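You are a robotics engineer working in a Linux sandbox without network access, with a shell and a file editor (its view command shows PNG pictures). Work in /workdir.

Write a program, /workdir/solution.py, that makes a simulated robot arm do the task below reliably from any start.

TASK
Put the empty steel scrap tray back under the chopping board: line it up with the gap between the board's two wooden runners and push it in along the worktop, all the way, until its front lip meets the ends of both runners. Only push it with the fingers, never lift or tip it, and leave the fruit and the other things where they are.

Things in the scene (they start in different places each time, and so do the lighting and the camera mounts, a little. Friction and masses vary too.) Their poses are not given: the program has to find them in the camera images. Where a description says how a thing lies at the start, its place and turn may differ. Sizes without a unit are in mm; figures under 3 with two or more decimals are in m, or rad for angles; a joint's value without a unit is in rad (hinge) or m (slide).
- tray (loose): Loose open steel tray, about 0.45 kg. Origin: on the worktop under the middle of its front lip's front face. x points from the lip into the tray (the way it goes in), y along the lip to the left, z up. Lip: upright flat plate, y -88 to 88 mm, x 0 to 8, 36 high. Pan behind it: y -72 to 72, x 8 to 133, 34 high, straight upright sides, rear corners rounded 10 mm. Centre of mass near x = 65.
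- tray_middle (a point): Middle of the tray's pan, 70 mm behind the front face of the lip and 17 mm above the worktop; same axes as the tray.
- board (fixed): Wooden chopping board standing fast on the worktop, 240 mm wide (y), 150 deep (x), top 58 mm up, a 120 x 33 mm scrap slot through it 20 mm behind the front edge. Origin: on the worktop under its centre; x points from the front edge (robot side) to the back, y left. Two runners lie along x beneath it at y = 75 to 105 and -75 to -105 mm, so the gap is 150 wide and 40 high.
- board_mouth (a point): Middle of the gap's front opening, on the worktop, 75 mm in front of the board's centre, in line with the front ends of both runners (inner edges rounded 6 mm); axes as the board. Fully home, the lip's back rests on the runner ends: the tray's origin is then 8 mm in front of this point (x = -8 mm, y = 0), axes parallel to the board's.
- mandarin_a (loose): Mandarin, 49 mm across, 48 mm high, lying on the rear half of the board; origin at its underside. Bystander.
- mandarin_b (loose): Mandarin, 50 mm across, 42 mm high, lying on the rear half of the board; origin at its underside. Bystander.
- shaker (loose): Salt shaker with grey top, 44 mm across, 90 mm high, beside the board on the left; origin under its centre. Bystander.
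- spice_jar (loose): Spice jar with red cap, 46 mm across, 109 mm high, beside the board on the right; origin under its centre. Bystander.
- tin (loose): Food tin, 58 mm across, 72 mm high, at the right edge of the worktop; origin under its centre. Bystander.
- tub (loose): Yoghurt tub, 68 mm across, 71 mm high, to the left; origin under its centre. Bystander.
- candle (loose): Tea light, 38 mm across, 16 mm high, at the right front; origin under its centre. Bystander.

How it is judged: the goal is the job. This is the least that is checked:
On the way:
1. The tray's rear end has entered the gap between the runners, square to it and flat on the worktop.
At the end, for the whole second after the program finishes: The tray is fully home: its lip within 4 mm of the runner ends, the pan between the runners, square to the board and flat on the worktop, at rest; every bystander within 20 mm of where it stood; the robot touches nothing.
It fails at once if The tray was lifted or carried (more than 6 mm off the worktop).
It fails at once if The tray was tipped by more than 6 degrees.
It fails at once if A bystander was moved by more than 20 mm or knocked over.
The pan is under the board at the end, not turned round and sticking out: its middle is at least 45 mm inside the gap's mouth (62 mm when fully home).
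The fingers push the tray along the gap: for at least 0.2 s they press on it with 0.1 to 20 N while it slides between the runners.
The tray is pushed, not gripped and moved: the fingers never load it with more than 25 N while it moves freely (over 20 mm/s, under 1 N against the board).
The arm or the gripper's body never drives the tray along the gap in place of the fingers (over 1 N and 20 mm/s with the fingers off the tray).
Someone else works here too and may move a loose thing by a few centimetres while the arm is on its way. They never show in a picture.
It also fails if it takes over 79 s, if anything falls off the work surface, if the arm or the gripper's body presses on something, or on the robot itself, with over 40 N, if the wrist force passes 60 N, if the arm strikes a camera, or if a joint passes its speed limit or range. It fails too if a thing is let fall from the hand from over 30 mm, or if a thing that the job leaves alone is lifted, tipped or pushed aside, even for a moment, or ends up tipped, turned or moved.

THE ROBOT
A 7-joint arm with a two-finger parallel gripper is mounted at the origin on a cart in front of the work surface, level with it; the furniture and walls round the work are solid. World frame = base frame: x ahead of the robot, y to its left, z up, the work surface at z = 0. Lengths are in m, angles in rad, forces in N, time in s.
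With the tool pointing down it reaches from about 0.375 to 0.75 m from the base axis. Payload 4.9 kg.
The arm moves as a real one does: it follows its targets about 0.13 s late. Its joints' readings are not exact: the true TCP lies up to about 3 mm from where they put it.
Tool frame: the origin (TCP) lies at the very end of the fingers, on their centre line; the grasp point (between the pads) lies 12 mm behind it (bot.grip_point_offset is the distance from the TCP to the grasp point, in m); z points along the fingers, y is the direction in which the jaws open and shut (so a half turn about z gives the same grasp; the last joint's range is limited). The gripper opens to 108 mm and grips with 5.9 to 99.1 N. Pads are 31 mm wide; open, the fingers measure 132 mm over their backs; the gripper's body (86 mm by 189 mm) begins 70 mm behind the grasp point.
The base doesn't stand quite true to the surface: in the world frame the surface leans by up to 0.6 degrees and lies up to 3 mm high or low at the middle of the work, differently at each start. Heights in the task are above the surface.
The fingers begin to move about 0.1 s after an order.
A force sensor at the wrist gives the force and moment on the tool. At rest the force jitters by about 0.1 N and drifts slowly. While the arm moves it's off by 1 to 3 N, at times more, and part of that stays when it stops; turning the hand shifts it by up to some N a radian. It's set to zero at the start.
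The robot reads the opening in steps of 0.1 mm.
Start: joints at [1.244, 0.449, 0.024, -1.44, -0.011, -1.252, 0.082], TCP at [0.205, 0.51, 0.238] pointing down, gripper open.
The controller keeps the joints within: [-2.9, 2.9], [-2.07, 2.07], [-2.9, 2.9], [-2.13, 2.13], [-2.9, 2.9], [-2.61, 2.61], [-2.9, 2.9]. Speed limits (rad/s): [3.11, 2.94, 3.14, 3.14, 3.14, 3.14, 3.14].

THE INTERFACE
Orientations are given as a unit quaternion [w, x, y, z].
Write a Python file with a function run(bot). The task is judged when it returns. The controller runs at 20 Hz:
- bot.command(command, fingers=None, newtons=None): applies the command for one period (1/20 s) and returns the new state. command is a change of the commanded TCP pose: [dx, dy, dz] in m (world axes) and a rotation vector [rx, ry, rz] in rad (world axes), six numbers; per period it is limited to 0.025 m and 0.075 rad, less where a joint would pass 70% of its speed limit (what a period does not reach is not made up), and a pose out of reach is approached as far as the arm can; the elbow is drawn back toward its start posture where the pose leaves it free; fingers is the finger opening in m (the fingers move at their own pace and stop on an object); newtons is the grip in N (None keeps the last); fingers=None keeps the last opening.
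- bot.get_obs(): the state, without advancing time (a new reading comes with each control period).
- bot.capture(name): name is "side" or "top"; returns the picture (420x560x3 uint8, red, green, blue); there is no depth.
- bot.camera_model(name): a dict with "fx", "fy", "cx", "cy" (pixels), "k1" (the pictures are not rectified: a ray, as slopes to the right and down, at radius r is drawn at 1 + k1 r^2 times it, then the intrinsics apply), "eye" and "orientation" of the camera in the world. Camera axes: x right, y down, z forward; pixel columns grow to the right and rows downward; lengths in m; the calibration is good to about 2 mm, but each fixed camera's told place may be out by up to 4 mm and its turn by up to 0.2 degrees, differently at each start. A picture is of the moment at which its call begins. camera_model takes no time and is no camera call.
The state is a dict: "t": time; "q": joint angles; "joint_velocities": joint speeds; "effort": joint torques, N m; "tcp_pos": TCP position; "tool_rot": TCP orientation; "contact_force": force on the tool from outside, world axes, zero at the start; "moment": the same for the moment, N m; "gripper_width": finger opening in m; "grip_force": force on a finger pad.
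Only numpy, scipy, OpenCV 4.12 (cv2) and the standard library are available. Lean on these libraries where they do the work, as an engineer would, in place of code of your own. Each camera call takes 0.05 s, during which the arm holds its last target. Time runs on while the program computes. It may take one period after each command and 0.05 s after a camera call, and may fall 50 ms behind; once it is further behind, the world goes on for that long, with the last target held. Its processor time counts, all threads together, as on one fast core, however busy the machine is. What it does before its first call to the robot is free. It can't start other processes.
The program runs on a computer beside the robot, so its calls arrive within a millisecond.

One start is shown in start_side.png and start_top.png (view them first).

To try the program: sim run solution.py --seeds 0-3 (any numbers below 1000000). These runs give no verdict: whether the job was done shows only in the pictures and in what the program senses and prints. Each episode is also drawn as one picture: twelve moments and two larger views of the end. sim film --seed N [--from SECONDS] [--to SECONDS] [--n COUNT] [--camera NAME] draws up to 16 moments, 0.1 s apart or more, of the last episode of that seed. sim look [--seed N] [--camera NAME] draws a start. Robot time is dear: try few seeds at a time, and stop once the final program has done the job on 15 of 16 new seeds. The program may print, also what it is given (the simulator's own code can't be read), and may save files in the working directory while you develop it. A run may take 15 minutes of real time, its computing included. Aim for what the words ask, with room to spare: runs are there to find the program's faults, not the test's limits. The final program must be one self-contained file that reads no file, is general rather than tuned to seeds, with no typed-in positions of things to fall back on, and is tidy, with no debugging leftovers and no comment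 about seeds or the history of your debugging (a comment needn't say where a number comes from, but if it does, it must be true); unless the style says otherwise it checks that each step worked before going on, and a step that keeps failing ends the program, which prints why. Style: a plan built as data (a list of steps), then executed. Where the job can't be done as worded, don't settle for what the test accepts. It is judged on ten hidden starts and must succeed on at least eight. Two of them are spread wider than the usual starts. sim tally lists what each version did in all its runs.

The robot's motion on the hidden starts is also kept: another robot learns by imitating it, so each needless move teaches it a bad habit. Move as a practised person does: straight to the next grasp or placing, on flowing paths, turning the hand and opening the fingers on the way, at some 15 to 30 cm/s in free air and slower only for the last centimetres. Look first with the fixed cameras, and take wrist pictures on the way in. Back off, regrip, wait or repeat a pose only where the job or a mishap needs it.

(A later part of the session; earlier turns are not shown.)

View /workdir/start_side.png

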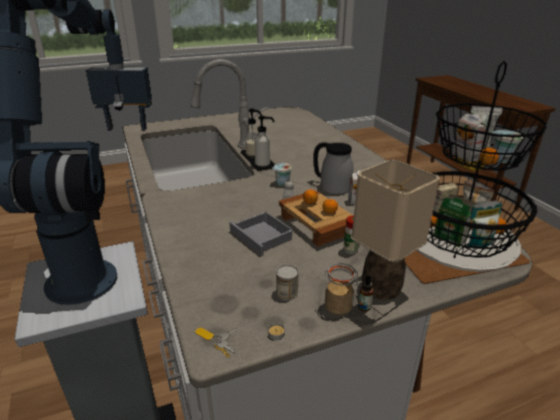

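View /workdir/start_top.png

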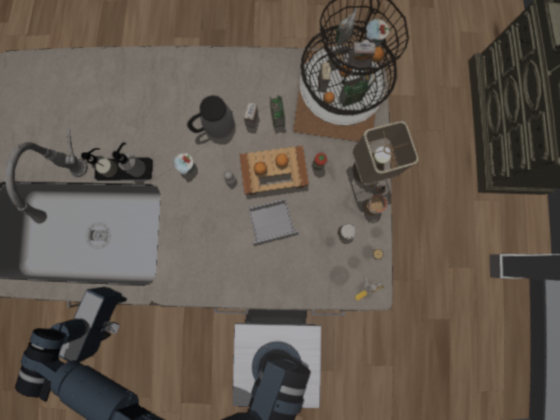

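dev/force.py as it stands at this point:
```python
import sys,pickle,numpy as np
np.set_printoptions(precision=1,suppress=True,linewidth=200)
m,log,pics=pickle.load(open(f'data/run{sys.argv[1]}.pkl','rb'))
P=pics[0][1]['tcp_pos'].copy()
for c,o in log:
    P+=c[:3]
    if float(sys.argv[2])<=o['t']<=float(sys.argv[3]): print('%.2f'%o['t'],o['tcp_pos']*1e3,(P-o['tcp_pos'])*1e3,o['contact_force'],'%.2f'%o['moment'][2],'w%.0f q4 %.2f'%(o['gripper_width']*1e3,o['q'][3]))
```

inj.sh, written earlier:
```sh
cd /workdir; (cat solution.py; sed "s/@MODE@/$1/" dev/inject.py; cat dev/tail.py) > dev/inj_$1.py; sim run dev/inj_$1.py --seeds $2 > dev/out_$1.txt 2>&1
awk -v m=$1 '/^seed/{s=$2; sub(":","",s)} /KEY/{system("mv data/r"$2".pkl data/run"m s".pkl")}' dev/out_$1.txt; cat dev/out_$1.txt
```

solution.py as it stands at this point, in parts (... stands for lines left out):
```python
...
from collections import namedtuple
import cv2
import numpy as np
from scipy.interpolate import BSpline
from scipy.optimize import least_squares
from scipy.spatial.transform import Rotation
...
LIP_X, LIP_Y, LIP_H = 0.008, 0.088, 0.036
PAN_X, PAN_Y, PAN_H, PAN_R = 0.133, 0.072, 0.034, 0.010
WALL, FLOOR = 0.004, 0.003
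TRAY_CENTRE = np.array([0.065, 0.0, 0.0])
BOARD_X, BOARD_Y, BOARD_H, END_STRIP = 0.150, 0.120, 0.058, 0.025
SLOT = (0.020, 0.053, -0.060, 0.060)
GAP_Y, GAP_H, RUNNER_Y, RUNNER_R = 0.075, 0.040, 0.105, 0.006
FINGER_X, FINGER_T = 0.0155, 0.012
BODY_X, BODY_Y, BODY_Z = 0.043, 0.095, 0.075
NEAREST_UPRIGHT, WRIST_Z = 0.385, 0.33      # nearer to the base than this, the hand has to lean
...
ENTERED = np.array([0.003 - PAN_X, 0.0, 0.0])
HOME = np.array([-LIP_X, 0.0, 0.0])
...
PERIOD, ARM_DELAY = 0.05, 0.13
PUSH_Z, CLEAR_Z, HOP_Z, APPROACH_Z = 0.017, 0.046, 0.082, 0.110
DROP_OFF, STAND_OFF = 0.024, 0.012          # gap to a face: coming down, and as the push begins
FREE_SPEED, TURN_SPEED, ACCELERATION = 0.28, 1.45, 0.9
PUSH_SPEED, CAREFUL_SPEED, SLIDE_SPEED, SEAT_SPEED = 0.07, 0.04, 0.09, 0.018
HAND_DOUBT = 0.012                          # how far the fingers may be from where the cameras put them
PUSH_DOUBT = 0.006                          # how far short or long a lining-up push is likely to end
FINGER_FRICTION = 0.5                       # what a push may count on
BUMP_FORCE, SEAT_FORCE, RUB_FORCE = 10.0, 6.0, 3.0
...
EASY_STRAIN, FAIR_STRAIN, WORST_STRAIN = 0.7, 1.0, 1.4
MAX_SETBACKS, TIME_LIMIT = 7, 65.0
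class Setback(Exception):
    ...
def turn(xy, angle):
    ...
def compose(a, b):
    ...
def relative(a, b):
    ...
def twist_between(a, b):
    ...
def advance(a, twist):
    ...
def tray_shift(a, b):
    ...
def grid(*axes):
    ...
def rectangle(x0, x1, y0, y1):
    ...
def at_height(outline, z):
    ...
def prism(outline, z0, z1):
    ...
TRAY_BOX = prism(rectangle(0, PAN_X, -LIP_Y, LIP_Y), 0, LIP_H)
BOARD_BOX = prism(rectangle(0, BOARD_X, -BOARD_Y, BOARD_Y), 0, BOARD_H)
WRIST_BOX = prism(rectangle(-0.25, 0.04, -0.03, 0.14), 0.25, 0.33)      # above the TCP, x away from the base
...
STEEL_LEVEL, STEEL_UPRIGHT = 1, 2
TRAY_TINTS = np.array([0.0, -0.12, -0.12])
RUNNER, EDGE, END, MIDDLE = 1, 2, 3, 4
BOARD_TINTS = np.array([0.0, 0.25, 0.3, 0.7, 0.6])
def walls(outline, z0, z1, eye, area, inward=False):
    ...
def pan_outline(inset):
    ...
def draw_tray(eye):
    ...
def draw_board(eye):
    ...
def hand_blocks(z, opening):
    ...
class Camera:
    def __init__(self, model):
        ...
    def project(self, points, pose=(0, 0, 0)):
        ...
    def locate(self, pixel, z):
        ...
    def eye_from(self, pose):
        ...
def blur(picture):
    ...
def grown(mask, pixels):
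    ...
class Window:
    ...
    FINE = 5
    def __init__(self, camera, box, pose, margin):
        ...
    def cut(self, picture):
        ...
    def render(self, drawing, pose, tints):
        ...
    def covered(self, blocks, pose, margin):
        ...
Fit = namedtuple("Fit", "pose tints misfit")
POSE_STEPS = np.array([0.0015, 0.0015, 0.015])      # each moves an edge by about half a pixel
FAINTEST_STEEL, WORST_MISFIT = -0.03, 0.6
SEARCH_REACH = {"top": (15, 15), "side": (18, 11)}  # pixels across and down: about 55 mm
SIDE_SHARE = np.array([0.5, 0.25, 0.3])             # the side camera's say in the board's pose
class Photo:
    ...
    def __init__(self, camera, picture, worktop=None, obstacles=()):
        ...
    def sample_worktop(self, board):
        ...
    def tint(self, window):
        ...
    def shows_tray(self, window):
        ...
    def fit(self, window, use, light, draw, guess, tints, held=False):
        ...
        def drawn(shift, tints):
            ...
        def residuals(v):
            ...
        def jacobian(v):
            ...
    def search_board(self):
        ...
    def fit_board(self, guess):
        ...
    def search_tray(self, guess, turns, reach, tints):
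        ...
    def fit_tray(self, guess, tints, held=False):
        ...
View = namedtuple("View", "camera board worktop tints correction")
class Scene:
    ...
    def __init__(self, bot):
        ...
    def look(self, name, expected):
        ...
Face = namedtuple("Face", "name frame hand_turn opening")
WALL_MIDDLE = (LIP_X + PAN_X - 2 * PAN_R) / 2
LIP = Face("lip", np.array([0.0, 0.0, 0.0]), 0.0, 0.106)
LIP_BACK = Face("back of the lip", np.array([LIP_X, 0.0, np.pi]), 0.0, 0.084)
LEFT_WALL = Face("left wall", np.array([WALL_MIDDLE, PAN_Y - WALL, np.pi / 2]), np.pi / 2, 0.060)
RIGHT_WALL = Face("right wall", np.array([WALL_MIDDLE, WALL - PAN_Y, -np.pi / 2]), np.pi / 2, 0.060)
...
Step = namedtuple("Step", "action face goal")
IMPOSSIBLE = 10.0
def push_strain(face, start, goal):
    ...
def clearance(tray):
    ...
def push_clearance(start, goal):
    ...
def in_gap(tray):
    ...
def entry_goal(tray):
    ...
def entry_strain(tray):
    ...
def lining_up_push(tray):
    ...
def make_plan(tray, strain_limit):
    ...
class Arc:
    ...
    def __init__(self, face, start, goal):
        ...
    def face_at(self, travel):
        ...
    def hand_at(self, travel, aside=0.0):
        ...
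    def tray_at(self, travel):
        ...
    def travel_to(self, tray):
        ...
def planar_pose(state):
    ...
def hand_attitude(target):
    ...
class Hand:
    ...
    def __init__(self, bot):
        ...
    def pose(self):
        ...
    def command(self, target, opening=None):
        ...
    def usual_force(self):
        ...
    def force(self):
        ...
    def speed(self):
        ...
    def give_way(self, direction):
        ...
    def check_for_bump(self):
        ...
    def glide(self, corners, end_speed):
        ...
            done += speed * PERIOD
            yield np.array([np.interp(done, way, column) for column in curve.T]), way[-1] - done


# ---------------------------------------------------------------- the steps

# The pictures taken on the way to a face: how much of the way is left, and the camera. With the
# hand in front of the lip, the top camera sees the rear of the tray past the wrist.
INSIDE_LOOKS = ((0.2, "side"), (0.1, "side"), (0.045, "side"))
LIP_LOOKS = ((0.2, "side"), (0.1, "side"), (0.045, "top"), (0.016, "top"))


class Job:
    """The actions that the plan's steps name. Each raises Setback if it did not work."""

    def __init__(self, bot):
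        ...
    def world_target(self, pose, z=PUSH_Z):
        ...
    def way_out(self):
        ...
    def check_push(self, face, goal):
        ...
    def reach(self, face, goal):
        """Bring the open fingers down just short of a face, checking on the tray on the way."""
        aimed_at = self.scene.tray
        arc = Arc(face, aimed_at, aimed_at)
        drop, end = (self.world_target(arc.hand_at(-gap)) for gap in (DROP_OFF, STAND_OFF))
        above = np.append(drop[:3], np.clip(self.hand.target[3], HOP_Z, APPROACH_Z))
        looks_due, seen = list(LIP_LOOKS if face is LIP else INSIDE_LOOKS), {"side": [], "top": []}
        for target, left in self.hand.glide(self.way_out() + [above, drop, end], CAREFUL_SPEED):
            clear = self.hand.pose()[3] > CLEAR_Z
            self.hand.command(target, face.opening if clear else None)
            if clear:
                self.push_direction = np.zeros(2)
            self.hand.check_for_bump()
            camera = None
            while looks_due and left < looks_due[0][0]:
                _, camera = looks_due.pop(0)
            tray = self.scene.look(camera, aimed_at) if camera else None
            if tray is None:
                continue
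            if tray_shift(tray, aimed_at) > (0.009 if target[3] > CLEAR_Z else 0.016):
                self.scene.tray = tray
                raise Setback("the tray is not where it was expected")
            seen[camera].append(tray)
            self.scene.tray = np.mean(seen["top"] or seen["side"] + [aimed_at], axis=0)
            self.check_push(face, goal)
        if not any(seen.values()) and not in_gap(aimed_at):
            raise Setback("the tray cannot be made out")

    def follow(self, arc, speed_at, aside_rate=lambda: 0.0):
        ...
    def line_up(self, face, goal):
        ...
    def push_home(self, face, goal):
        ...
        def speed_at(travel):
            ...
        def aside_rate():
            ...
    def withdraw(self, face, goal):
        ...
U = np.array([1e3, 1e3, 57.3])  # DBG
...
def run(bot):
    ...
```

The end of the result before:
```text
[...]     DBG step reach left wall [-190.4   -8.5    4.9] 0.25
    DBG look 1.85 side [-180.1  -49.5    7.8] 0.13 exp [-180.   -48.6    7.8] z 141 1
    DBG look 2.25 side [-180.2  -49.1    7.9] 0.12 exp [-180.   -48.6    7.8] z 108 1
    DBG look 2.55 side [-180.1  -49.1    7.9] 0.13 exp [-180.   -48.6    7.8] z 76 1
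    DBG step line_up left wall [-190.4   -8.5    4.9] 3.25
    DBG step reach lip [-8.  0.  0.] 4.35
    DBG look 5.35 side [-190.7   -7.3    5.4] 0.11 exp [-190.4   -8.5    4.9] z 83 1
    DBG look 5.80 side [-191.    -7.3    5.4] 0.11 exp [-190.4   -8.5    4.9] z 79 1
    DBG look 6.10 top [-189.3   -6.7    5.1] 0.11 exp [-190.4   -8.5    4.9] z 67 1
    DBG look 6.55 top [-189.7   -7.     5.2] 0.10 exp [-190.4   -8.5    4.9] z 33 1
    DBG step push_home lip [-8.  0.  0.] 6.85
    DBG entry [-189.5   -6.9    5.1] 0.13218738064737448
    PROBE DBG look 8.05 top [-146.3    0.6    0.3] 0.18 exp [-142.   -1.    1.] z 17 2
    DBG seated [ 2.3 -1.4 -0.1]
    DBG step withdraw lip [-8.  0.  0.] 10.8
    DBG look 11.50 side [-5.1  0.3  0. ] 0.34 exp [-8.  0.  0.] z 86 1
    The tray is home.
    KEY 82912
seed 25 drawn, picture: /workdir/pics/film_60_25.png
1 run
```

```bash
cd /workdir; python3 - <<'E'
s=open('solution.py').read()
s=s.replace('''        looks_due, seen = list(LIP_LOOKS if face is LIP else INSIDE_LOOKS), {"side": [], "top": []}
''','''        rear_shows = face is LIP and aimed_at[0] < -PAN_X - 0.022
        looks_due, seen = list(BOTH_LOOKS if rear_shows else SIDE_LOOKS), {"side": [], "top": []}
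''').replace('''# hand in front of the lip, the top camera sees the rear of the tray past the wrist.
INSIDE_LOOKS''','''# hand in front of the lip, the top camera sees the tray's rear edge, unless that is at the board.
SIDE_LOOKS''').replace("LIP_LOOKS = ","BOTH_LOOKS = ")
open('solution.py','w').write(s)
E
bash dev/inj.sh moved 11;  bash dev/inj.sh moved 26; bash dev/inj.sh jam 23; python3 dev/force.py probe20 7 10.8 | awk 'NR%3==0'
```

```text
seed 11: ran (13.7 s, 0.2 s of it while the program computed)
  peaks (forces smoothed over 0.04 s; joint_speed as a share of its limit): {'wrist_N': 11.92, 'joint_speed': 0.4}
  printed:
    DBG board [610.8   6.  -10.6] [8.1 3.  0.5] top [-176.4   68.6  -10.8] top-side [1.8 0.  0.5] [  0.  -11.4 -11. ] [ -0.  -14.2 -12.7] 0.04 0.13
    DBG step reach right wall [-219.6    7.4   -3.9] 0.3
    DBG look 2.55 side [-176.7   67.9  -10.5] 0.09 exp [-194.4   96.6   -6.2] z 76 2
    Planning afresh at reach (right wall): the tray is not where it was expected.
    DBG step reach right wall [-192.5    8.9   -5.2] 2.6
    DBG look 2.65 side [-176.5   68.7  -10.8] 0.10 exp [-176.7   67.9  -10.5] z 62 1
    DBG look 3.00 side [-176.4   68.3  -10.6] 0.10 exp [-176.7   67.9  -10.5] z 71 1
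    DBG step line_up right wall [-192.5    8.9   -5.2] 3.7
    DBG step reach lip [-8.  0.  0.] 5.05
    DBG look 6.05 side [-193.3    8.1   -5. ] 0.08 exp [-192.5    8.9   -5.2] z 83 1
    DBG look 6.50 side [-193.2    8.3   -5.1] 0.10 exp [-192.5    8.9   -5.2] z 80 1
    DBG look 6.80 top [-192.4    7.7   -5. ] 0.04 exp [-192.5    8.9   -5.2] z 67 1
    DBG look 7.25 top [-192.4    7.6   -4.9] 0.04 exp [-192.5    8.9   -5.2] z 33 1
    DBG step push_home lip [-8.  0.  0.] 7.55
    DBG entry [-192.4    7.6   -5. ] 0.10792809793004944
    DBG seated [ 3.9  1.4 -0.1]
    DBG step withdraw lip [-8.  0.  0.] 11.55
    DBG look 12.25 side [-3.7  1.4 -0. ] 0.47 exp [-8.  0.  0.] z 87 1
    The tray is home.
    KEY 83752
seed 11 drawn, picture: /workdir/pics/film_61_11.png
1 run
seed 26: ran (10.76 s, 0.16 s of it while the program computed)
  peaks (forces smoothed over 0.04 s; joint_speed as a share of its limit): {'wrist_N': 14.81, 'joint_speed': 0.38}
  printed:
    DBG board [588.9 126.    3.9] [ -1.1 -10.7   0.7] top [-161.8   -3.8   -3.5] top-side [-1.6 -2.4  1.9] [  0.  -12.7  -8.5] [  0.  -17.6 -15.6] 0.05 0.15
    DBG step reach right wall [-184.8    0.     0. ] 0.2583
    DBG look 2.46 side [-160.4   -3.    -2.6] 0.12 exp [-179.8   24.2    1. ] z 73 2
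    Planning afresh at reach (right wall): the tray is not where it was expected.
    DBG step reach lip [-8.  0.  0.] 2.5083
    DBG look 3.41 side [-161.9   -3.5   -3.7] 0.14 exp [-160.4   -3.    -2.6] z 84 1
    DBG look 3.81 side [-162.2   -3.3   -4.2] 0.15 exp [-160.4   -3.    -2.6] z 81 1
    DBG look 4.16 top [-162.    -3.4   -3.7] 0.05 exp [-160.4   -3.    -2.6] z 67 1
    DBG look 4.61 top [-161.8   -2.6   -4.1] 0.05 exp [-160.4   -3.    -2.6] z 32 1
    DBG step push_home lip [-8.  0.  0.] 4.9083
    DBG entry [-161.9   -3.    -3.9] 0.5371756191609515
    DBG seated [ 6.5 -0.4 -0.1]
    DBG step withdraw lip [-8.  0.  0.] 8.6083
    DBG look 9.31 side [-6.1 -0.3  0. ] 0.16 exp [-8.  0.  0.] z 86 1
    The tray is home.
    KEY 82901
seed 26 drawn, picture: /workdir/pics/film_62_26.png
1 run
seed 23: ran (18.02 s, 0.07 s of it while the program computed)
  peaks (forces smoothed over 0.04 s; joint_speed as a share of its limit): {'wrist_N': 23.0, 'joint_speed': 0.41}
  printed:
    DBG board [606.2 101.1  -9. ] [-2.8  7.2  0.5] top [-167.8   56.1   -7.9] top-side [-0.7 -1.1  0.3] [ -0.  -13.8 -13. ] [  0.  -18.4 -16.3] 0.06 0.19
    DBG step reach right wall [-183.2    8.6   -4.9] 0.1667
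    DBG look 1.62 side [-167.8   56.1   -7.9] 0.11 exp [-167.8   56.1   -7.9] z 144 1
    DBG look 2.02 side [-168.    55.8   -7.8] 0.11 exp [-167.8   56.1   -7.9] z 109 1
    DBG look 2.32 side [-168.1   56.3   -7.7] 0.10 exp [-167.8   56.1   -7.9] z 75 1
    DBG step line_up right wall [-183.2    8.6   -4.9] 3.0167
    DBG step reach lip [-8.  0.  0.] 4.2167
    DBG look 5.22 side [-183.3    8.3   -5. ] 0.09 exp [-183.2    8.6   -4.9] z 83 1
    DBG look 5.67 side [-183.    8.   -5.] 0.11 exp [-183.2    8.6   -4.9] z 80 1
    DBG look 5.97 top [-182.3    8.5   -4.7] 0.06 exp [-183.2    8.6   -4.9] z 67 1
    DBG look 6.42 top [-182.3    8.9   -4.9] 0.06 exp [-183.2    8.6   -4.9] z 33 1
    DBG step push_home lip [-8.  0.  0.] 6.7167
    DBG entry [-182.3   24.7   -4.8] 0.6411388819147664
    Planning afresh at push_home (lip): the hand met 19 N of resistance.
    DBG step reach lip [-8.  0.  0.] 8.3167
    DBG look 8.37 side [-132.4  -13.8   -0.4] 0.14 exp [-129.   -0.    0.] z 18 2
    Planning afresh at reach (lip): the tray does not lie right for this push.
    DBG step reach back of the lip [-160.7   -1.1    0. ] 8.4167
    DBG look 8.47 side [-131.3  -12.9   -0.8] 0.15 exp [-130.7   -6.9   -0.2] z 19 2
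    DBG look 8.92 side [-131.4  -14.6   -0.1] 0.14 exp [-130.7   -6.9   -0.2] z 74 1
    DBG look 9.22 side [-131.8  -14.4    0. ] 0.16 exp [-130.7   -6.9   -0.2] z 75 2
    DBG step line_up back of the lip [-160.7   -1.1    0. ] 9.9167
    DBG step reach lip [-8.  0.  0.] 10.9167
    DBG look 10.97 side [-163.6   -2.4   -0.1] 0.15 exp [-160.7   -1.1    0. ] z 17 1
    DBG look 11.47 side [-164.    -3.4   -0.3] 0.12 exp [-160.7   -1.1    0. ] z 74 1
    DBG look 11.77 top [-163.7   -2.8   -0.3] 0.08 exp [-160.7   -1.1    0. ] z 71 1
    DBG look 12.17 top [-163.3   -2.7   -0.1] 0.07 exp [-160.7   -1.1    0. ] z 35 1
    DBG step push_home lip [-8.  0.  0.] 12.5167
    DBG entry [-163.5   -2.8   -0.2] 0.17867291385333353
    DBG seated [0.9 1.6 0. ]
    DBG step withdraw lip [-8.  0.  0.] 15.8667
    DBG look 16.57 side [-7.2  0.6 -0. ] 0.19 exp [-8.  0.  0.] z 87 1
    The tray is home.
    KEY 39570
seed 23 drawn, picture: /workdir/pics/film_63_23.png
1 run
7.12 [418.2 -48.3  17.9] [ 4.9  0.9 -0.9] [ 3.4 -1.  -0.6] 0.07 w106 q4 -1.96
7.28 [424.5 -47.1  16.9] [4.4 0.9 0.1] [ 3.  -0.3  0.1] 0.07 w106 q4 -1.95
7.42 [430.6 -45.7  17.2] [ 4.3  1.  -0.2] [ 3.5 -0.8  0. ] 0.07 w106 q4 -1.93
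7.58 [436.2 -44.3  17.1] [ 5.7  1.9 -0.2] [ 2.3 -0.9 -0.1] 0.09 w106 q4 -1.92
7.72 [444.  -41.8  17.1] [ 7.7  2.7 -0.1] [ 2.  -0.9  0.6] 0.06 w106 q4 -1.90
7.88 [454.  -38.5  17. ] [ 7.3  2.6 -0. ] [ 2.2 -0.6  0.7] 0.05 w106 q4 -1.87
8.03 [462.9 -35.2  16.9] [4.9 1.3 0.1] [ 2.9 -0.8  0.8] 0.07 w106 q4 -1.85
8.22 [469.1 -33.2  17. ] [4.5 1.3 0. ] [ 2.7 -0.9 -0.2] 0.07 w106 q4 -1.84
8.38 [474.9 -31.6  17.1] [ 4.5  0.9 -0.1] [ 2.5 -0.7  0.2] 0.06 w106 q4 -1.82
8.53 [480.7 -30.3  17.1] [ 4.5  0.9 -0.1] [ 2.4 -1.1  0.5] 0.07 w106 q4 -1.81
8.68 [486.6 -29.2  17.1] [ 5.1  1.1 -0.1] [ 2.1 -1.3  0.6] 0.07 w106 q4 -1.79
8.82 [493.7 -27.8  17.1] [ 7.3  1.6 -0.1] [ 1.5 -1.4  0.3] 0.03 w106 q4 -1.78
8.97 [503.9 -25.7  17.1] [ 9.9  2.1 -0.1] [ 1.8 -1.6  0.5] 0.01 w106 q4 -1.75
9.12 [516.9 -23.   17. ] [10.1  2.1  0. ] [ 2.7 -1.8 -0.3] 0.01 w106 q4 -1.72
9.28 [530.  -20.3  16.9] [10.2  2.   0.1] [ 2.7 -0.9  0.5] 0.01 w106 q4 -1.68
9.43 [543.2 -17.6  17. ] [10.3  2.1  0. ] [ 2.4 -1.2  1.1] 0.01 w106 q4 -1.64
9.57 [556.4 -14.8  17. ] [10.3  2.  -0. ] [ 2.1 -2.   1.1] 0.02 w106 q4 -1.60
9.72 [569.5 -12.2  17. ] [8.4 1.7 0. ] [ 2.4 -1.9  0.9] 0.02 w106 q4 -1.56
9.88 [579.3 -10.1  16.7] [4.6 0.9 0.3] [ 2.7 -1.9  0.3] 0.01 w106 q4 -1.53
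10.03 [584.4  -9.   16.8] [2.7 0.4 0.2] [ 2.9 -1.5 -0.5] 0.02 w106 q4 -1.52
10.18 [587.5  -8.5  17.1] [ 2.2  0.4 -0.1] [ 2.1 -1.3 -0.7] 0.03 w106 q4 -1.51
10.32 [590.3  -7.9  17.2] [ 2.1  0.4 -0.2] [ 2.6 -1.8 -0.4] 0.02 w106 q4 -1.51
10.47 [593.   -7.5  17.1] [ 2.   0.5 -0.2] [ 2.2 -1.7  0.5] 0.01 w106 q4 -1.50
10.62 [595.   -7.   17.1] [ 2.7  0.5 -0.1] [-2.9 -1.5  5.4] -0.28 w106 q4 -1.49
10.78 [594.9  -7.1  16.8] [-4.1 -0.8  0.4] [-0.8 -1.1  4.1] -0.20 w106 q4 -1.49
```

```bash
cd /workdir; python3 - <<'E'
s=open('solution.py').read()
s=s.replace('''np.mean(seen["top"] or seen["side"] + [aimed_at], axis=0)''','''np.mean((seen["top"] or seen["side"])[-2:], axis=0)''')
open('dev/debug_version.py','w').write(s)
s=''.join(l for l in s.splitlines(True) if 'DBG' not in l)
open('solution.py','w').write(s)
E
cat solution.py; awk 'length>115' solution.py; python3 -m pyflakes solution.py
```

```text
"""Push the scrap tray back under the chopping board.

The board and the tray are found by fitting drawings of them to the camera pictures. The tray is
then moved by pushes in which both open fingers bear on one flat face of it, so that it follows
the hand along an arc: if need be a push on the inside of a wall to line it up, then one
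push on the lip until the wrist feels it meet the runners. The cameras check on the tray on the
way to each push and at the end.

Planar poses are (x, y, yaw). The board's frame has its origin in the middle of the gap's mouth.
"""
from collections import namedtuple

import cv2
import numpy as np
from scipy.interpolate import BSpline
from scipy.optimize import least_squares
from scipy.spatial.transform import Rotation

cv2.setNumThreads(1)

# The tray, the board and the hand (m).
LIP_X, LIP_Y, LIP_H = 0.008, 0.088, 0.036
PAN_X, PAN_Y, PAN_H, PAN_R = 0.133, 0.072, 0.034, 0.010
WALL, FLOOR = 0.004, 0.003
TRAY_CENTRE = np.array([0.065, 0.0, 0.0])
BOARD_X, BOARD_Y, BOARD_H, END_STRIP = 0.150, 0.120, 0.058, 0.025
SLOT = (0.020, 0.053, -0.060, 0.060)
GAP_Y, GAP_H, RUNNER_Y, RUNNER_R = 0.075, 0.040, 0.105, 0.006
FINGER_X, FINGER_T = 0.0155, 0.012
BODY_X, BODY_Y, BODY_Z = 0.043, 0.095, 0.075
NEAREST_UPRIGHT, WRIST_Z = 0.385, 0.33      # nearer to the base than this, the hand has to lean

# Poses of the tray in the board's frame.
ENTERED = np.array([0.003 - PAN_X, 0.0, 0.0])
HOME = np.array([-LIP_X, 0.0, 0.0])

# Motion (m, rad, s, N).
PERIOD, ARM_DELAY = 0.05, 0.13
PUSH_Z, CLEAR_Z, HOP_Z, APPROACH_Z = 0.017, 0.046, 0.082, 0.110
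DROP_OFF, STAND_OFF = 0.024, 0.012          # gap to a face: coming down, and as the push begins
FREE_SPEED, TURN_SPEED, ACCELERATION = 0.28, 1.45, 0.9
PUSH_SPEED, CAREFUL_SPEED, SLIDE_SPEED, SEAT_SPEED = 0.07, 0.04, 0.09, 0.018
HAND_DOUBT = 0.012                          # how far the fingers may be from where the cameras put them
PUSH_DOUBT = 0.006                          # how far short or long a lining-up push is likely to end
FINGER_FRICTION = 0.5                       # what a push may count on
BUMP_FORCE, SEAT_FORCE, RUB_FORCE = 10.0, 6.0, 3.0

# The strain of a push (see push_strain) that is accepted at first, in a new plan, and once under way.
EASY_STRAIN, FAIR_STRAIN, WORST_STRAIN = 0.7, 1.0, 1.4
MAX_SETBACKS, TIME_LIMIT = 7, 65.0


class Setback(Exception):
    """A step did not work out, and the job has to be planned afresh."""


# ---------------------------------------------------------------- geometry

def turn(xy, angle):
    xy, c, s = np.asarray(xy, float), np.cos(angle), np.sin(angle)
    return np.stack([c * xy[..., 0] - s * xy[..., 1], s * xy[..., 0] + c * xy[..., 1]], -1)


def compose(a, b):
    """The pose b, given in the frame a."""
    a, b = np.asarray(a, float), np.asarray(b, float)
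    return np.concatenate([a[..., :2] + turn(b[..., :2], a[..., 2]), a[..., 2:] + b[..., 2:]], -1)


def relative(a, b):
    """The pose b as seen from the frame a."""
    a = np.asarray(a, float)
    d = np.asarray(b, float) - a
    return np.concatenate([turn(d[..., :2], -a[..., 2]), d[..., 2:]], -1)


def twist_between(a, b):
    """The steady motion (forward, leftward, turn) in the moving frame that leads from a to b."""
    d = relative(a, b)
    chord = turn(d[..., :2], -d[..., 2] / 2) / np.sinc(d[..., 2:] / (2 * np.pi))
    return np.concatenate([chord, d[..., 2:]], -1)


def advance(a, twist):
    chord = turn(twist[..., :2], twist[..., 2] / 2) * np.sinc(twist[..., 2:] / (2 * np.pi))
    return compose(a, np.concatenate([chord, twist[..., 2:]], -1))


def tray_shift(a, b):
    """The farthest that a corner of the tray moves between two poses."""
    corners = at_height(rectangle(0, PAN_X, -PAN_Y, PAN_Y), 0)
    return np.linalg.norm((compose(a, corners) - compose(b, corners))[:, :2], axis=1).max()


def grid(*axes):
    return np.stack(np.meshgrid(*axes, indexing="ij"), -1)


def rectangle(x0, x1, y0, y1):
    return np.array([[x0, y0], [x1, y0], [x1, y1], [x0, y1]])


def at_height(outline, z):
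    return np.column_stack([outline, np.full(len(outline), z)])


def prism(outline, z0, z1):
    return np.vstack([at_height(outline, z0), at_height(outline, z1)])


# ---------------------------------------------------------------- drawings of the things

TRAY_BOX = prism(rectangle(0, PAN_X, -LIP_Y, LIP_Y), 0, LIP_H)
BOARD_BOX = prism(rectangle(0, BOARD_X, -BOARD_Y, BOARD_Y), 0, BOARD_H)
WRIST_BOX = prism(rectangle(-0.25, 0.04, -0.03, 0.14), 0.25, 0.33)      # above the TCP, x away from the base

# A drawing is a list of (corners, area) from back to front. Each area has one tint: how much
# redder it is than the worktop (area 0). The tints given here are only where the fits start.
STEEL_LEVEL, STEEL_UPRIGHT = 1, 2
TRAY_TINTS = np.array([0.0, -0.12, -0.12])
RUNNER, EDGE, END, MIDDLE = 1, 2, 3, 4
BOARD_TINTS = np.array([0.0, 0.25, 0.3, 0.7, 0.6])


def walls(outline, z0, z1, eye, area, inward=False):
    """The walls on an anticlockwise outline that face the eye."""
    return [(np.array([[ax, ay, z0], [bx, by, z0], [bx, by, z1], [ax, ay, z1]]), area)
            for (ax, ay), (bx, by) in zip(outline, np.roll(outline, -1, 0))
            if ((by - ay) * (eye[0] - ax) > (bx - ax) * (eye[1] - ay)) != inward]


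def pan_outline(inset):
    x, y, cut = PAN_X - inset, PAN_Y - inset, 0.6 * (PAN_R - inset)
    return np.array([[LIP_X, -y], [x - cut, -y], [x, cut - y], [x, y - cut], [x - cut, y], [LIP_X, y]])


def draw_tray(eye):
    outer, inner, plate = pan_outline(0), pan_outline(WALL), rectangle(0, LIP_X, -LIP_Y, LIP_Y)
    pan = [(at_height(inner, FLOOR), STEEL_LEVEL),
           *walls(inner, FLOOR, PAN_H, eye, STEEL_UPRIGHT, inward=True),
           *walls(outer, 0, PAN_H, eye, STEEL_UPRIGHT),
           (at_height(np.vstack([outer, inner[::-1]]), PAN_H), STEEL_LEVEL)]
    lip = [*walls(plate, 0, LIP_H, eye, STEEL_UPRIGHT), (at_height(plate, LIP_H), STEEL_LEVEL)]
    return lip + pan if eye[0] > LIP_X else pan + lip


def draw_board(eye):
    top, slot = rectangle(0, BOARD_X, -BOARD_Y, BOARD_Y), rectangle(*SLOT)
    middle = rectangle(0, BOARD_X, END_STRIP - BOARD_Y, BOARD_Y - END_STRIP)
    parallax = (eye[:2] - slot.mean(0)) * (BOARD_H - GAP_H) / (eye[2] - GAP_H)
    seen_through = np.clip(slot + parallax, slot.min(0), slot.max(0))
    return [*walls(rectangle(0, BOARD_X, GAP_Y, RUNNER_Y), 0, GAP_H, eye, RUNNER),
            *walls(rectangle(0, BOARD_X, -RUNNER_Y, -GAP_Y), 0, GAP_H, eye, RUNNER),
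            *walls(top, GAP_H, BOARD_H, eye, EDGE),
            *[(at_height(outline, BOARD_H), area)
              for outline, area in ((top, END), (middle, MIDDLE), (slot, EDGE), (seen_through, 0))]]


def hand_blocks(z, opening):
    """Boxes round the fingers, the gripper's body and the bracket on it, for a TCP at height z."""
    inner, outer = opening / 2, opening / 2 + FINGER_T
    return [prism(rectangle(-FINGER_X, FINGER_X, inner, outer), z, z + BODY_Z),
            prism(rectangle(-FINGER_X, FINGER_X, -outer, -inner), z, z + BODY_Z),
            prism(rectangle(-BODY_X, BODY_X, -BODY_Y, BODY_Y), z + BODY_Z, z + 0.20),
            prism(rectangle(-0.09, 0, -0.02, 0.02), z + BODY_Z, z + 0.13)]


# ---------------------------------------------------------------- vision

class Camera:
    def __init__(self, model):
        self.matrix = np.array([[model["fx"], 0, model["cx"]], [0, model["fy"], model["cy"]], [0, 0, 1]])
        self.k1 = model["k1"]
        self.eye = np.array(model["eye"], float)
        self.axes = Rotation.from_quat(np.roll(model["orientation"], -1)).as_matrix()

    def project(self, points, pose=(0, 0, 0)):
        """The pixels of points given in the frame of a planar pose."""
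        c, s = np.cos(pose[2]), np.sin(pose[2])
        world = points @ np.array([[c, s, 0], [-s, c, 0], [0, 0, 1]]) + (pose[0], pose[1], 0)
        rays = (world - self.eye) @ self.axes
        slopes = rays[:, :2] / rays[:, 2:]
        slopes *= 1 + self.k1 * (slopes ** 2).sum(1, keepdims=True)
        return slopes * self.matrix.diagonal()[:2] + self.matrix[:2, 2]

    def locate(self, pixel, z):
        """The (x, y) at height z that a pixel shows."""
        slopes = cv2.undistortPoints(np.reshape(pixel, (1, 1, 2)), self.matrix, np.array([self.k1, 0, 0, 0]))
        ray = self.axes @ np.append(slopes, 1)
        return self.eye[:2] + ray[:2] * (z - self.eye[2]) / ray[2]

    def eye_from(self, pose):
        return np.append(turn(self.eye[:2] - pose[:2], -pose[2]), self.eye[2])


def blur(picture):
    """The cameras' own blur."""
    return cv2.GaussianBlur(picture, (5, 5), 0.8)


def grown(mask, pixels):
    return cv2.dilate(np.uint8(mask), cv2.getStructuringElement(cv2.MORPH_ELLIPSE, (2 * pixels + 1,) * 2)) > 0


class Window:
    """The part of a camera's picture round one thing, and the means to draw into it."""
    FINE = 5

    def __init__(self, camera, box, pose, margin):
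        pixels = camera.project(box, pose)
        self.camera = camera
        self.corner = np.maximum(np.floor(pixels.min(0) - margin), 0).astype(int)
        self.size = np.minimum(np.ceil(pixels.max(0) + margin), (560, 420)).astype(int) - self.corner

    def cut(self, picture):
        (u, v), (width, height) = self.corner, self.size
        return picture[v:v + height, u:u + width]

    def render(self, drawing, pose, tints):
        """The mean tint within each pixel."""
        canvas = np.zeros(self.size[::-1] * self.FINE, np.float32)
        pixels = self.camera.project(np.vstack([corners for corners, _ in drawing]), pose)
        pixels = np.int32(np.round(((pixels - self.corner + 0.5) * self.FINE - 0.5) * 16))
        for corners, area in drawing:
            cv2.fillPoly(canvas, [pixels[:len(corners)]], float(tints[area]), shift=4)
            pixels = pixels[len(corners):]
        return cv2.resize(canvas, self.size, interpolation=cv2.INTER_AREA)

    def covered(self, blocks, pose, margin):
        """The pixels that convex blocks cover, with a margin."""
        mask = np.zeros(self.size[::-1], np.uint8)
        for block in blocks:
            hull = cv2.convexHull(np.int32(np.round(self.camera.project(block, pose) - self.corner)))
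            cv2.fillConvexPoly(mask, hull, 1)
        return grown(mask, margin)


Fit = namedtuple("Fit", "pose tints misfit")
POSE_STEPS = np.array([0.0015, 0.0015, 0.015])      # each moves an edge by about half a pixel
FAINTEST_STEEL, WORST_MISFIT = -0.03, 0.6
SEARCH_REACH = {"top": (15, 15), "side": (18, 11)}  # pixels across and down: about 55 mm
SIDE_SHARE = np.array([0.5, 0.25, 0.3])             # the side camera's say in the board's pose


class Photo:
    """A picture, read for its ratio of red to blue: shadows leave that as it is, while against
    the worktop the wood is redder and the steel is bluer."""

    def __init__(self, camera, picture, worktop=None, obstacles=()):
        self.camera = camera
        self.blue = np.float32(picture[..., 2]) + 0.1
        self.ratio = picture[..., 0] / self.blue
        self.worktop = worktop          # the ratio there
        self.obstacles = obstacles      # (blocks, pose, margin) of what may hide the tray

    def sample_worktop(self, board):
        """Take the worktop's ratio from the stretch in front of the board, most of which is bare."""
        window = Window(self.camera, prism(rectangle(-0.25, -0.02, -0.25, 0.25), 0, 0), board, 0)
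        self.worktop = float(np.median(window.cut(self.ratio)))

    def tint(self, window):
        return window.cut(self.ratio) / self.worktop - 1

    def shows_tray(self, window):
        """The pixels in which nothing would hide the tray or colour it."""
        hidden = [window.covered(*obstacle) for obstacle in self.obstacles]
        return ~np.any([grown(blur(self.tint(window)) > 0.15, 1), *hidden], axis=0)

    def fit(self, window, use, light, draw, guess, tints, held=False):
        """Adjust a pose and the tints until the drawing, under the given light, matches the used pixels.

        If `held`, only the pose's x is free to change much.
        """
        seen = (window.cut(self.blue) * self.tint(window))[use]
        if len(seen) < 50:
            return Fit(guess, tints, np.inf)
        drawing, level = draw(self.camera.eye_from(guess)), np.median(light)
        noise = 0.25 * level * abs(tints).max()
        ties = np.diag(np.r_[0, 10 * noise, 10 * noise, np.full(len(tints), 100 * level)] if held
                       else np.r_[0, 0, 0, np.full(len(tints), level)])
        first = np.r_[np.zeros(3), tints]

        def drawn(shift, tints):
            return blur(light * window.render(drawing, guess + shift * POSE_STEPS, tints))[use]

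        def residuals(v):
            return np.r_[drawn(v[:3], v[3:]) - seen, ties @ (v - first)]

        def jacobian(v):
            columns = [(drawn(v[:3] + d, v[3:]) - drawn(v[:3] - d, v[3:])) / 2 for d in np.eye(3)]
            return np.vstack([np.column_stack(columns + [drawn(v[:3], unit) for unit in np.eye(len(tints))]), ties])

        result = least_squares(residuals, first, jacobian, loss="cauchy", f_scale=noise, max_nfev=10, ftol=1e-3,
                               x_scale=np.r_[np.full(3, 2.0), np.full(len(tints), abs(tints).max())])
        return Fit(guess + result.x[:3] * POSE_STEPS, result.x[3:], 2 * result.cost / noise ** 2 / len(seen))

    def search_board(self):
        """A rough pose of the board, from its slotted outline in a plan view of all within reach."""
        cell, half = 0.004, 38
        spots = grid(np.arange(0.30, 1.00, cell), np.arange(-0.48, 0.48, cell))
        pixels = self.camera.project(at_height(spots.reshape(-1, 2), BOARD_H)).reshape(spots.shape)
        plan_view = cv2.remap(self.ratio, np.float32(pixels), None, cv2.INTER_LINEAR)
        wood = np.float32(plan_view > 1.12 * np.median(plan_view))
        offsets = grid(*[np.arange(-half, half + 1) * cell] * 2)
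        matches = []
        for yaw in np.radians(np.arange(-44, 45, 4)):
            x, y = np.moveaxis(turn(offsets, -yaw), -1, 0)
            outside = np.maximum(abs(x) - BOARD_X / 2, abs(y) - BOARD_Y)
            template = np.select([outside < 0, outside < 0.02], [1, -1.5])
            template[(SLOT[0] < x + BOARD_X / 2) & (x + BOARD_X / 2 < SLOT[1]) & (abs(y) < SLOT[3])] = -1
            _, score, _, (j, i) = cv2.minMaxLoc(cv2.matchTemplate(wood, np.float32(template), cv2.TM_CCORR))
            matches.append((score / (template > 0).sum(), *spots[i + half, j + half], yaw))
        score, *centre = max(matches)
        if score < 0.5:
            raise Setback("the board is not to be seen")
        return compose(centre, (-BOARD_X / 2, 0, 0))

    def fit_board(self, guess):
        self.sample_worktop(guess)
        fit = Fit(guess, BOARD_TINTS, np.inf)
        for _ in range(2):
            window = Window(self.camera, BOARD_BOX, fit.pose, 5)
            fit = self.fit(window, window.covered([BOARD_BOX], fit.pose, 3), np.median(window.cut(self.blue)),
                           draw_board, fit.pose, fit.tints)
< truncated lines 325-440 >
...None, :], [[PAN_X - PAN_R, side * (PAN_Y - PAN_R), 0] for side in (1, -1)])
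    dx, dy = RUNNER_R - corners[..., 0], GAP_Y + RUNNER_R - abs(corners[..., 1])
    return np.hypot(np.maximum(dx, 0), np.maximum(dy, 0)).min(-1) - PAN_R - RUNNER_R


def push_clearance(start, goal):
    twist = twist_between(start, goal)
    return np.min([clearance(advance(start, twist * part)) for part in (0.25, 0.5, 0.7, 0.85, 1)], axis=0)


def in_gap(tray):
    return tray[0] > ENTERED[0] + 0.015 and abs(tray[1]) < 0.015 and abs(tray[2]) < 0.12


def entry_goal(tray):
    """The pose on the gap's axis in which the tray is to be square: at the mouth, or a little ahead."""
    goal = np.zeros(tray.shape)
    goal[..., 0] = np.maximum(ENTERED[0], tray[..., 0] + 0.02)
    return goal


def entry_strain(tray):
    goal = entry_goal(tray)
    return push_strain(LIP, tray, goal) + IMPOSSIBLE * (push_clearance(tray, goal) < 0)


def lining_up_push(tray):
    """The push on an inside face, and its goal, that best leave the tray ready to be pushed in."""
    x, y, yaw = centre = compose(tray, TRAY_CENTRE)
    near, yaws = np.linspace(-0.012, 0.012, 9), np.linspace(0, yaw, 9)
    onto_axis = grid(x + np.linspace(-0.025, 0.025, 11), near, yaws).reshape(-1, 3)
    drawn_back = grid(x - np.linspace(0.01, 0.05, 5), y + near, yaws).reshape(-1, 3)
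    choices = []
    for face, centres in ((LEFT_WALL, onto_axis), (RIGHT_WALL, onto_axis), (LIP_BACK, drawn_back)):
        goals = compose(centres, -TRAY_CENTRE)
        now, along = push_strain(face, tray, goals), np.append(turn((1, 0), face.frame[2]), 0)
        later = np.max([entry_strain(goals + miss * along) for miss in (-PUSH_DOUBT, PUSH_DOUBT)], axis=0)
        room = push_clearance(tray, goals)
        cost = (np.maximum(now, 0.5) + 10 * np.maximum(now - 0.9, 0)
                + np.where(later < FAIR_STRAIN, later, 2 + 0.2 * np.log1p(later) + 2 * abs(goals[:, 2]))
                + 500 * np.maximum(min(0.012, clearance(tray)) - room, 0)
                + 4 * np.linalg.norm((centres - centre)[:, :2], axis=1))
        choices.append((cost.min(), face, goals[cost.argmin()]))
    return min(choices, key=lambda choice: choice[0])[1:]


def make_plan(tray, strain_limit):
    """The steps that take the tray home from where it lies."""
    plan = []
    while not in_gap(tray) and entry_strain(tray) > strain_limit and len(plan) < 6:
        face, tray = lining_up_push(tray)
        plan += [Step("reach", face, tray), Step("line_up", face, tray)]
    return plan + [Step("reach", LIP, HOME), Step("push_home", LIP, HOME), Step("withdraw", LIP, HOME)]


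class Arc:
    """The way along which a face is pushed from one pose of the tray to another (board's frame).

    Places on it are given as the face's forward travel; it runs on straight at both ends.
    """

    def __init__(self, face, start, goal):
        self.face, self.start = face, compose(start, face.frame)
        self.twist = twist_between(self.start, compose(goal, face.frame))
        self.length = max(self.twist[0], 0.001)

    def face_at(self, travel):
        on_arc = np.clip(travel, 0, self.length)
        return compose(advance(self.start, self.twist * on_arc / self.length), (travel - on_arc, 0, 0))

    def hand_at(self, travel, aside=0.0):
        return compose(self.face_at(travel), (-FINGER_X, aside, self.face.hand_turn - self.face.frame[2]))

    def tray_at(self, travel):
        return compose(self.face_at(travel), relative(self.face.frame, np.zeros(3)))

    def travel_to(self, tray):
        """The travel at which the tray has a given pose on the straight beyond the arc."""
        return self.length + relative(self.face_at(self.length), compose(tray, self.face.frame))[0]


# ---------------------------------------------------------------- motion

def planar_pose(state):
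    axes = Rotation.from_quat(np.roll(state["tool_rot"], -1)).as_matrix()
    return np.array([*state["tcp_pos"][:2], np.arctan2(axes[1, 0], axes[0, 0])])


def hand_attitude(target):
    """Fingers down and turned to the target's yaw; close to the base they lean toward it."""
    x, y, yaw, _ = target
    radius = np.hypot(x, y)
    lean = max(NEAREST_UPRIGHT - radius, 0) / WRIST_Z
    return Rotation.from_rotvec(np.array([-y, x, 0]) * lean / radius) * Rotation.from_euler("xz", (np.pi, yaw))


class Hand:
    """Moves the hand to targets (x, y, yaw, z) in the world, and keeps track of what it feels."""

    def __init__(self, bot):
        self.bot = bot
        self.states = [bot.get_obs()]
        self.target, self.velocity = self.pose(), np.zeros(4)

    def pose(self):
        state = self.bot.get_obs()
        return np.append(planar_pose(state), state["tcp_pos"][2])

    def command(self, target, opening=None):
        step = target - self.target
        step /= max(1, np.linalg.norm(step[[0, 1, 3]]) / 0.024, abs(step[2]) / 0.073)
        rotation = hand_attitude(self.target + step) * hand_attitude(self.target).inv()
        self.states.append(self.bot.command([*step[[0, 1, 3]], *rotation.as_rotvec()], fingers=opening))
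        self.target, self.velocity = self.target + step, step / PERIOD

    def usual_force(self):
        return np.median([state["contact_force"] for state in self.states[-20:]], axis=0)

    def force(self):
        return np.array(self.states[-1]["contact_force"])

    def speed(self):
        before, now = self.states[-2:]
        return np.linalg.norm(np.subtract(now["tcp_pos"], before["tcp_pos"])) / (now["t"] - before["t"])

    def give_way(self, direction):
        """Take back what the arm has not yet followed, and ease off in a direction."""
        here = self.pose()
        here[[0, 1, 3]] += 0.002 * direction / np.linalg.norm(direction)
        self.command(here)
        self.velocity = np.zeros(4)

    def check_for_bump(self):
        force = self.force() - self.usual_force()
        if np.linalg.norm(force) > BUMP_FORCE:
            self.give_way(force)
            for _ in range(round(ARM_DELAY / PERIOD)):
                self.command(self.target)
            raise Setback(f"the hand met {np.linalg.norm(force):.0f} N of resistance")

    def glide(self, corners, end_speed):
        """Yield (target, way left), one per period, along a smooth curve that rounds off the corners."""
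        scale = np.array([1, 1, FREE_SPEED / TURN_SPEED, 1])
        points = np.array([self.target, *corners])
        knots = np.r_[0, 0, np.linspace(0, 1, len(points) - 1), 1, 1]
        curve = BSpline(knots, points, 2)(np.linspace(0, 1, 300))
        way = np.r_[0, np.cumsum(np.linalg.norm(np.diff(curve * scale, axis=0), axis=1) + 1e-9)]
        bend = np.linalg.norm(np.gradient(np.gradient(curve * scale, way, axis=0), way, axis=0), axis=1)
        limit = np.minimum(FREE_SPEED, np.sqrt(2 * ACCELERATION / (bend + 1e-6)))
        coming_down = np.gradient(curve[:, 3]) < 0
        limit[coming_down] = np.minimum(limit, 0.06 + 5 * np.maximum(curve[:, 3] - 0.04, 0))[coming_down]
        limit[-1] = end_speed
        braking = np.minimum.accumulate((limit ** 2 + 2 * ACCELERATION * way)[::-1])[::-1]
        limit = np.sqrt(np.maximum(braking - 2 * ACCELERATION * way, 1e-4))
        done, speed = 0.0, np.linalg.norm(self.velocity * scale)
        while done < way[-1]:
            speed = min(speed + ACCELERATION * PERIOD, np.interp(done + speed * PERIOD / 2, way, limit))
            done += speed * PERIOD
            yield np.array([np.interp(done, way, column) for column in curve.T]), way[-1] - done


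# ---------------------------------------------------------------- the steps

# The pictures taken on the way to a face: how much of the way is left, and the camera. With the
# hand in front of the lip, the top camera sees the tray's rear edge, unless that is at the board.
SIDE_LOOKS = ((0.2, "side"), (0.1, "side"), (0.045, "side"))
BOTH_LOOKS = ((0.2, "side"), (0.1, "side"), (0.045, "top"), (0.016, "top"))


class Job:
    """The actions that the plan's steps name. Each raises Setback if it did not work."""

    def __init__(self, bot):
        self.scene, self.hand = Scene(bot), Hand(bot)
        self.push_direction = np.zeros(2)       # in the world, while the fingers are at a face

    def world_target(self, pose, z=PUSH_Z):
        return np.append(compose(self.scene.board, pose), z)

    def way_out(self):
        """The first corners of a move: on in the present direction, or off the face and over the rim."""
        here = self.hand.target
        if here[3] > CLEAR_Z + 0.01:
            onward = here + 0.1 * self.hand.velocity
            return [np.append(onward[:3], max(onward[3], CLEAR_Z + 0.01))] if self.hand.velocity.any() else []
        back = here[:3] - np.append(STAND_OFF * self.push_direction, 0)
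        return [np.append(back, here[3] + 0.003), np.append(back, max(HOP_Z, here[3] + 0.02))]

    def check_push(self, face, goal):
        tray = self.scene.tray
        if face is LIP:
            strain = 0 if in_gap(tray) else entry_strain(tray)
        else:
            strain = push_strain(face, tray, goal)
        if strain > WORST_STRAIN:
            raise Setback("the tray does not lie right for this push")

    def reach(self, face, goal):
        """Bring the open fingers down just short of a face, checking on the tray on the way."""
        aimed_at = self.scene.tray
        arc = Arc(face, aimed_at, aimed_at)
        drop, end = (self.world_target(arc.hand_at(-gap)) for gap in (DROP_OFF, STAND_OFF))
        above = np.append(drop[:3], np.clip(self.hand.target[3], HOP_Z, APPROACH_Z))
        rear_shows = face is LIP and aimed_at[0] < -PAN_X - 0.022
        looks_due, seen = list(BOTH_LOOKS if rear_shows else SIDE_LOOKS), {"side": [], "top": []}
        for target, left in self.hand.glide(self.way_out() + [above, drop, end], CAREFUL_SPEED):
            clear = self.hand.pose()[3] > CLEAR_Z
            self.hand.command(target, face.opening if clear else None)
            if clear:
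                self.push_direction = np.zeros(2)
            self.hand.check_for_bump()
            camera = None
            while looks_due and left < looks_due[0][0]:
                _, camera = looks_due.pop(0)
            tray = self.scene.look(camera, aimed_at) if camera else None
            if tray is None:
                continue
            if tray_shift(tray, aimed_at) > (0.009 if target[3] > CLEAR_Z else 0.016):
                self.scene.tray = tray
                raise Setback("the tray is not where it was expected")
            seen[camera].append(tray)
            self.scene.tray = np.mean((seen["top"] or seen["side"])[-2:], axis=0)
            self.check_push(face, goal)
        if not any(seen.values()) and not in_gap(aimed_at):
            raise Setback("the tray cannot be made out")

    def follow(self, arc, speed_at, aside_rate=lambda: 0.0):
        """Push along an arc from where the hand is, yielding the travel after each period."""
        hand = relative(self.scene.board, self.hand.target[:3])
        travel, aside, _ = relative(arc.start, hand) + (FINGER_X, 0, 0)
        lag = self.hand.target - self.world_target(arc.hand_at(travel, aside))
        while True:
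            speed = min(speed_at(travel), CAREFUL_SPEED + 3 * max(travel, 0))
            travel, aside, lag = travel + speed * PERIOD, aside + aside_rate() * PERIOD, 0.6 * lag
            self.push_direction = turn((1, 0), self.scene.board[2] + arc.face_at(travel)[2])
            self.hand.command(self.world_target(arc.hand_at(travel, aside)) + lag)
            self.scene.tray = arc.tray_at(max(travel - speed * ARM_DELAY, 0))
            yield travel

    def line_up(self, face, goal):
        """Push on an inside face as far as the goal; the next reach sees where the tray has got to."""
        arc = Arc(face, self.scene.tray, goal)
        end = arc.length + 0.0015       # the arm is still that far behind as it turns back
        for travel in self.follow(arc, lambda travel: min(PUSH_SPEED, 5 * (end - travel) + 0.012)):
            self.hand.check_for_bump()
            if travel >= end:
                break
        self.scene.tray = goal

    def push_home(self, face, goal):
        """Steer the tray into the gap by its lip, and push on until it stops against the runners."""
        arc = Arc(face, self.scene.tray, entry_goal(self.scene.tray))
        mouth, home = arc.travel_to(ENTERED), arc.travel_to(goal)
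        unloaded = self.hand.usual_force()

        def speed_at(travel):
            cruise = np.interp(travel - mouth, (-0.02, -0.01, 0.012, 0.03),
                               (PUSH_SPEED, CAREFUL_SPEED, CAREFUL_SPEED, SLIDE_SPEED))
            return min(cruise, max(4 * (home - travel - 0.004), SEAT_SPEED))

        def aside_rate():
            """Give way to a runner that presses the tray sideways."""
            force = (self.hand.force() - unloaded)[:2] @ turn(self.push_direction, np.pi / 2)
            return np.clip(0.003 * (force - np.clip(force, -RUB_FORCE, RUB_FORCE)), -0.01, 0.01)

        for travel in self.follow(arc, speed_at, aside_rate):
            resistance = (self.hand.usual_force() - self.hand.force())[:2] @ self.push_direction
            if travel > home - HAND_DOUBT and resistance > SEAT_FORCE and self.hand.speed() < SEAT_SPEED / 2:
                self.hand.give_way(np.append(-self.push_direction, 0))
                self.scene.tray = goal
                return
            self.hand.check_for_bump()
            if travel > home + 1.5 * HAND_DOUBT:
                raise Setback("the lip did not meet the runners")

    def withdraw(self, face, goal):
        """Take the hand away, and see that the tray is home."""
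        back = self.hand.target - (*(0.03 * self.push_direction), 0, 0)
        for target, _ in self.hand.glide([back, back + (*(-0.02 * self.push_direction), 0, 0.07)], 0):
            self.hand.command(target)
        self.hand.velocity = np.zeros(4)
        tray = self.scene.look("side", goal)
        if tray is not None and tray[0] < goal[0] - 0.006:
            self.scene.tray = tray
            raise Setback("the tray is short of home")


def run(bot):
    try:
        job = Job(bot)
    except Setback as reason:
        print(f"Stopped: {reason}.")
        return
    plan, setbacks = make_plan(job.scene.tray, EASY_STRAIN), 0
    while plan:
        step = plan.pop(0)
        try:
            getattr(job, step.action)(step.face, step.goal)
        except Setback as reason:
            setbacks += 1
            if setbacks > MAX_SETBACKS or bot.get_obs()["t"] > TIME_LIMIT:
                print(f"Stopped at {step.action} ({step.face.name}) after {setbacks} setbacks: {reason}.")
                return
            print(f"Planning afresh at {step.action} ({step.face.name}): {reason}.")
            plan = make_plan(job.scene.tray, FAIR_STRAIN)
    print("The tray is home.")
            return np.vstack([np.column_stack(columns + [drawn(v[:3], unit) for unit in np.eye(len(tints))]), ties])
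```

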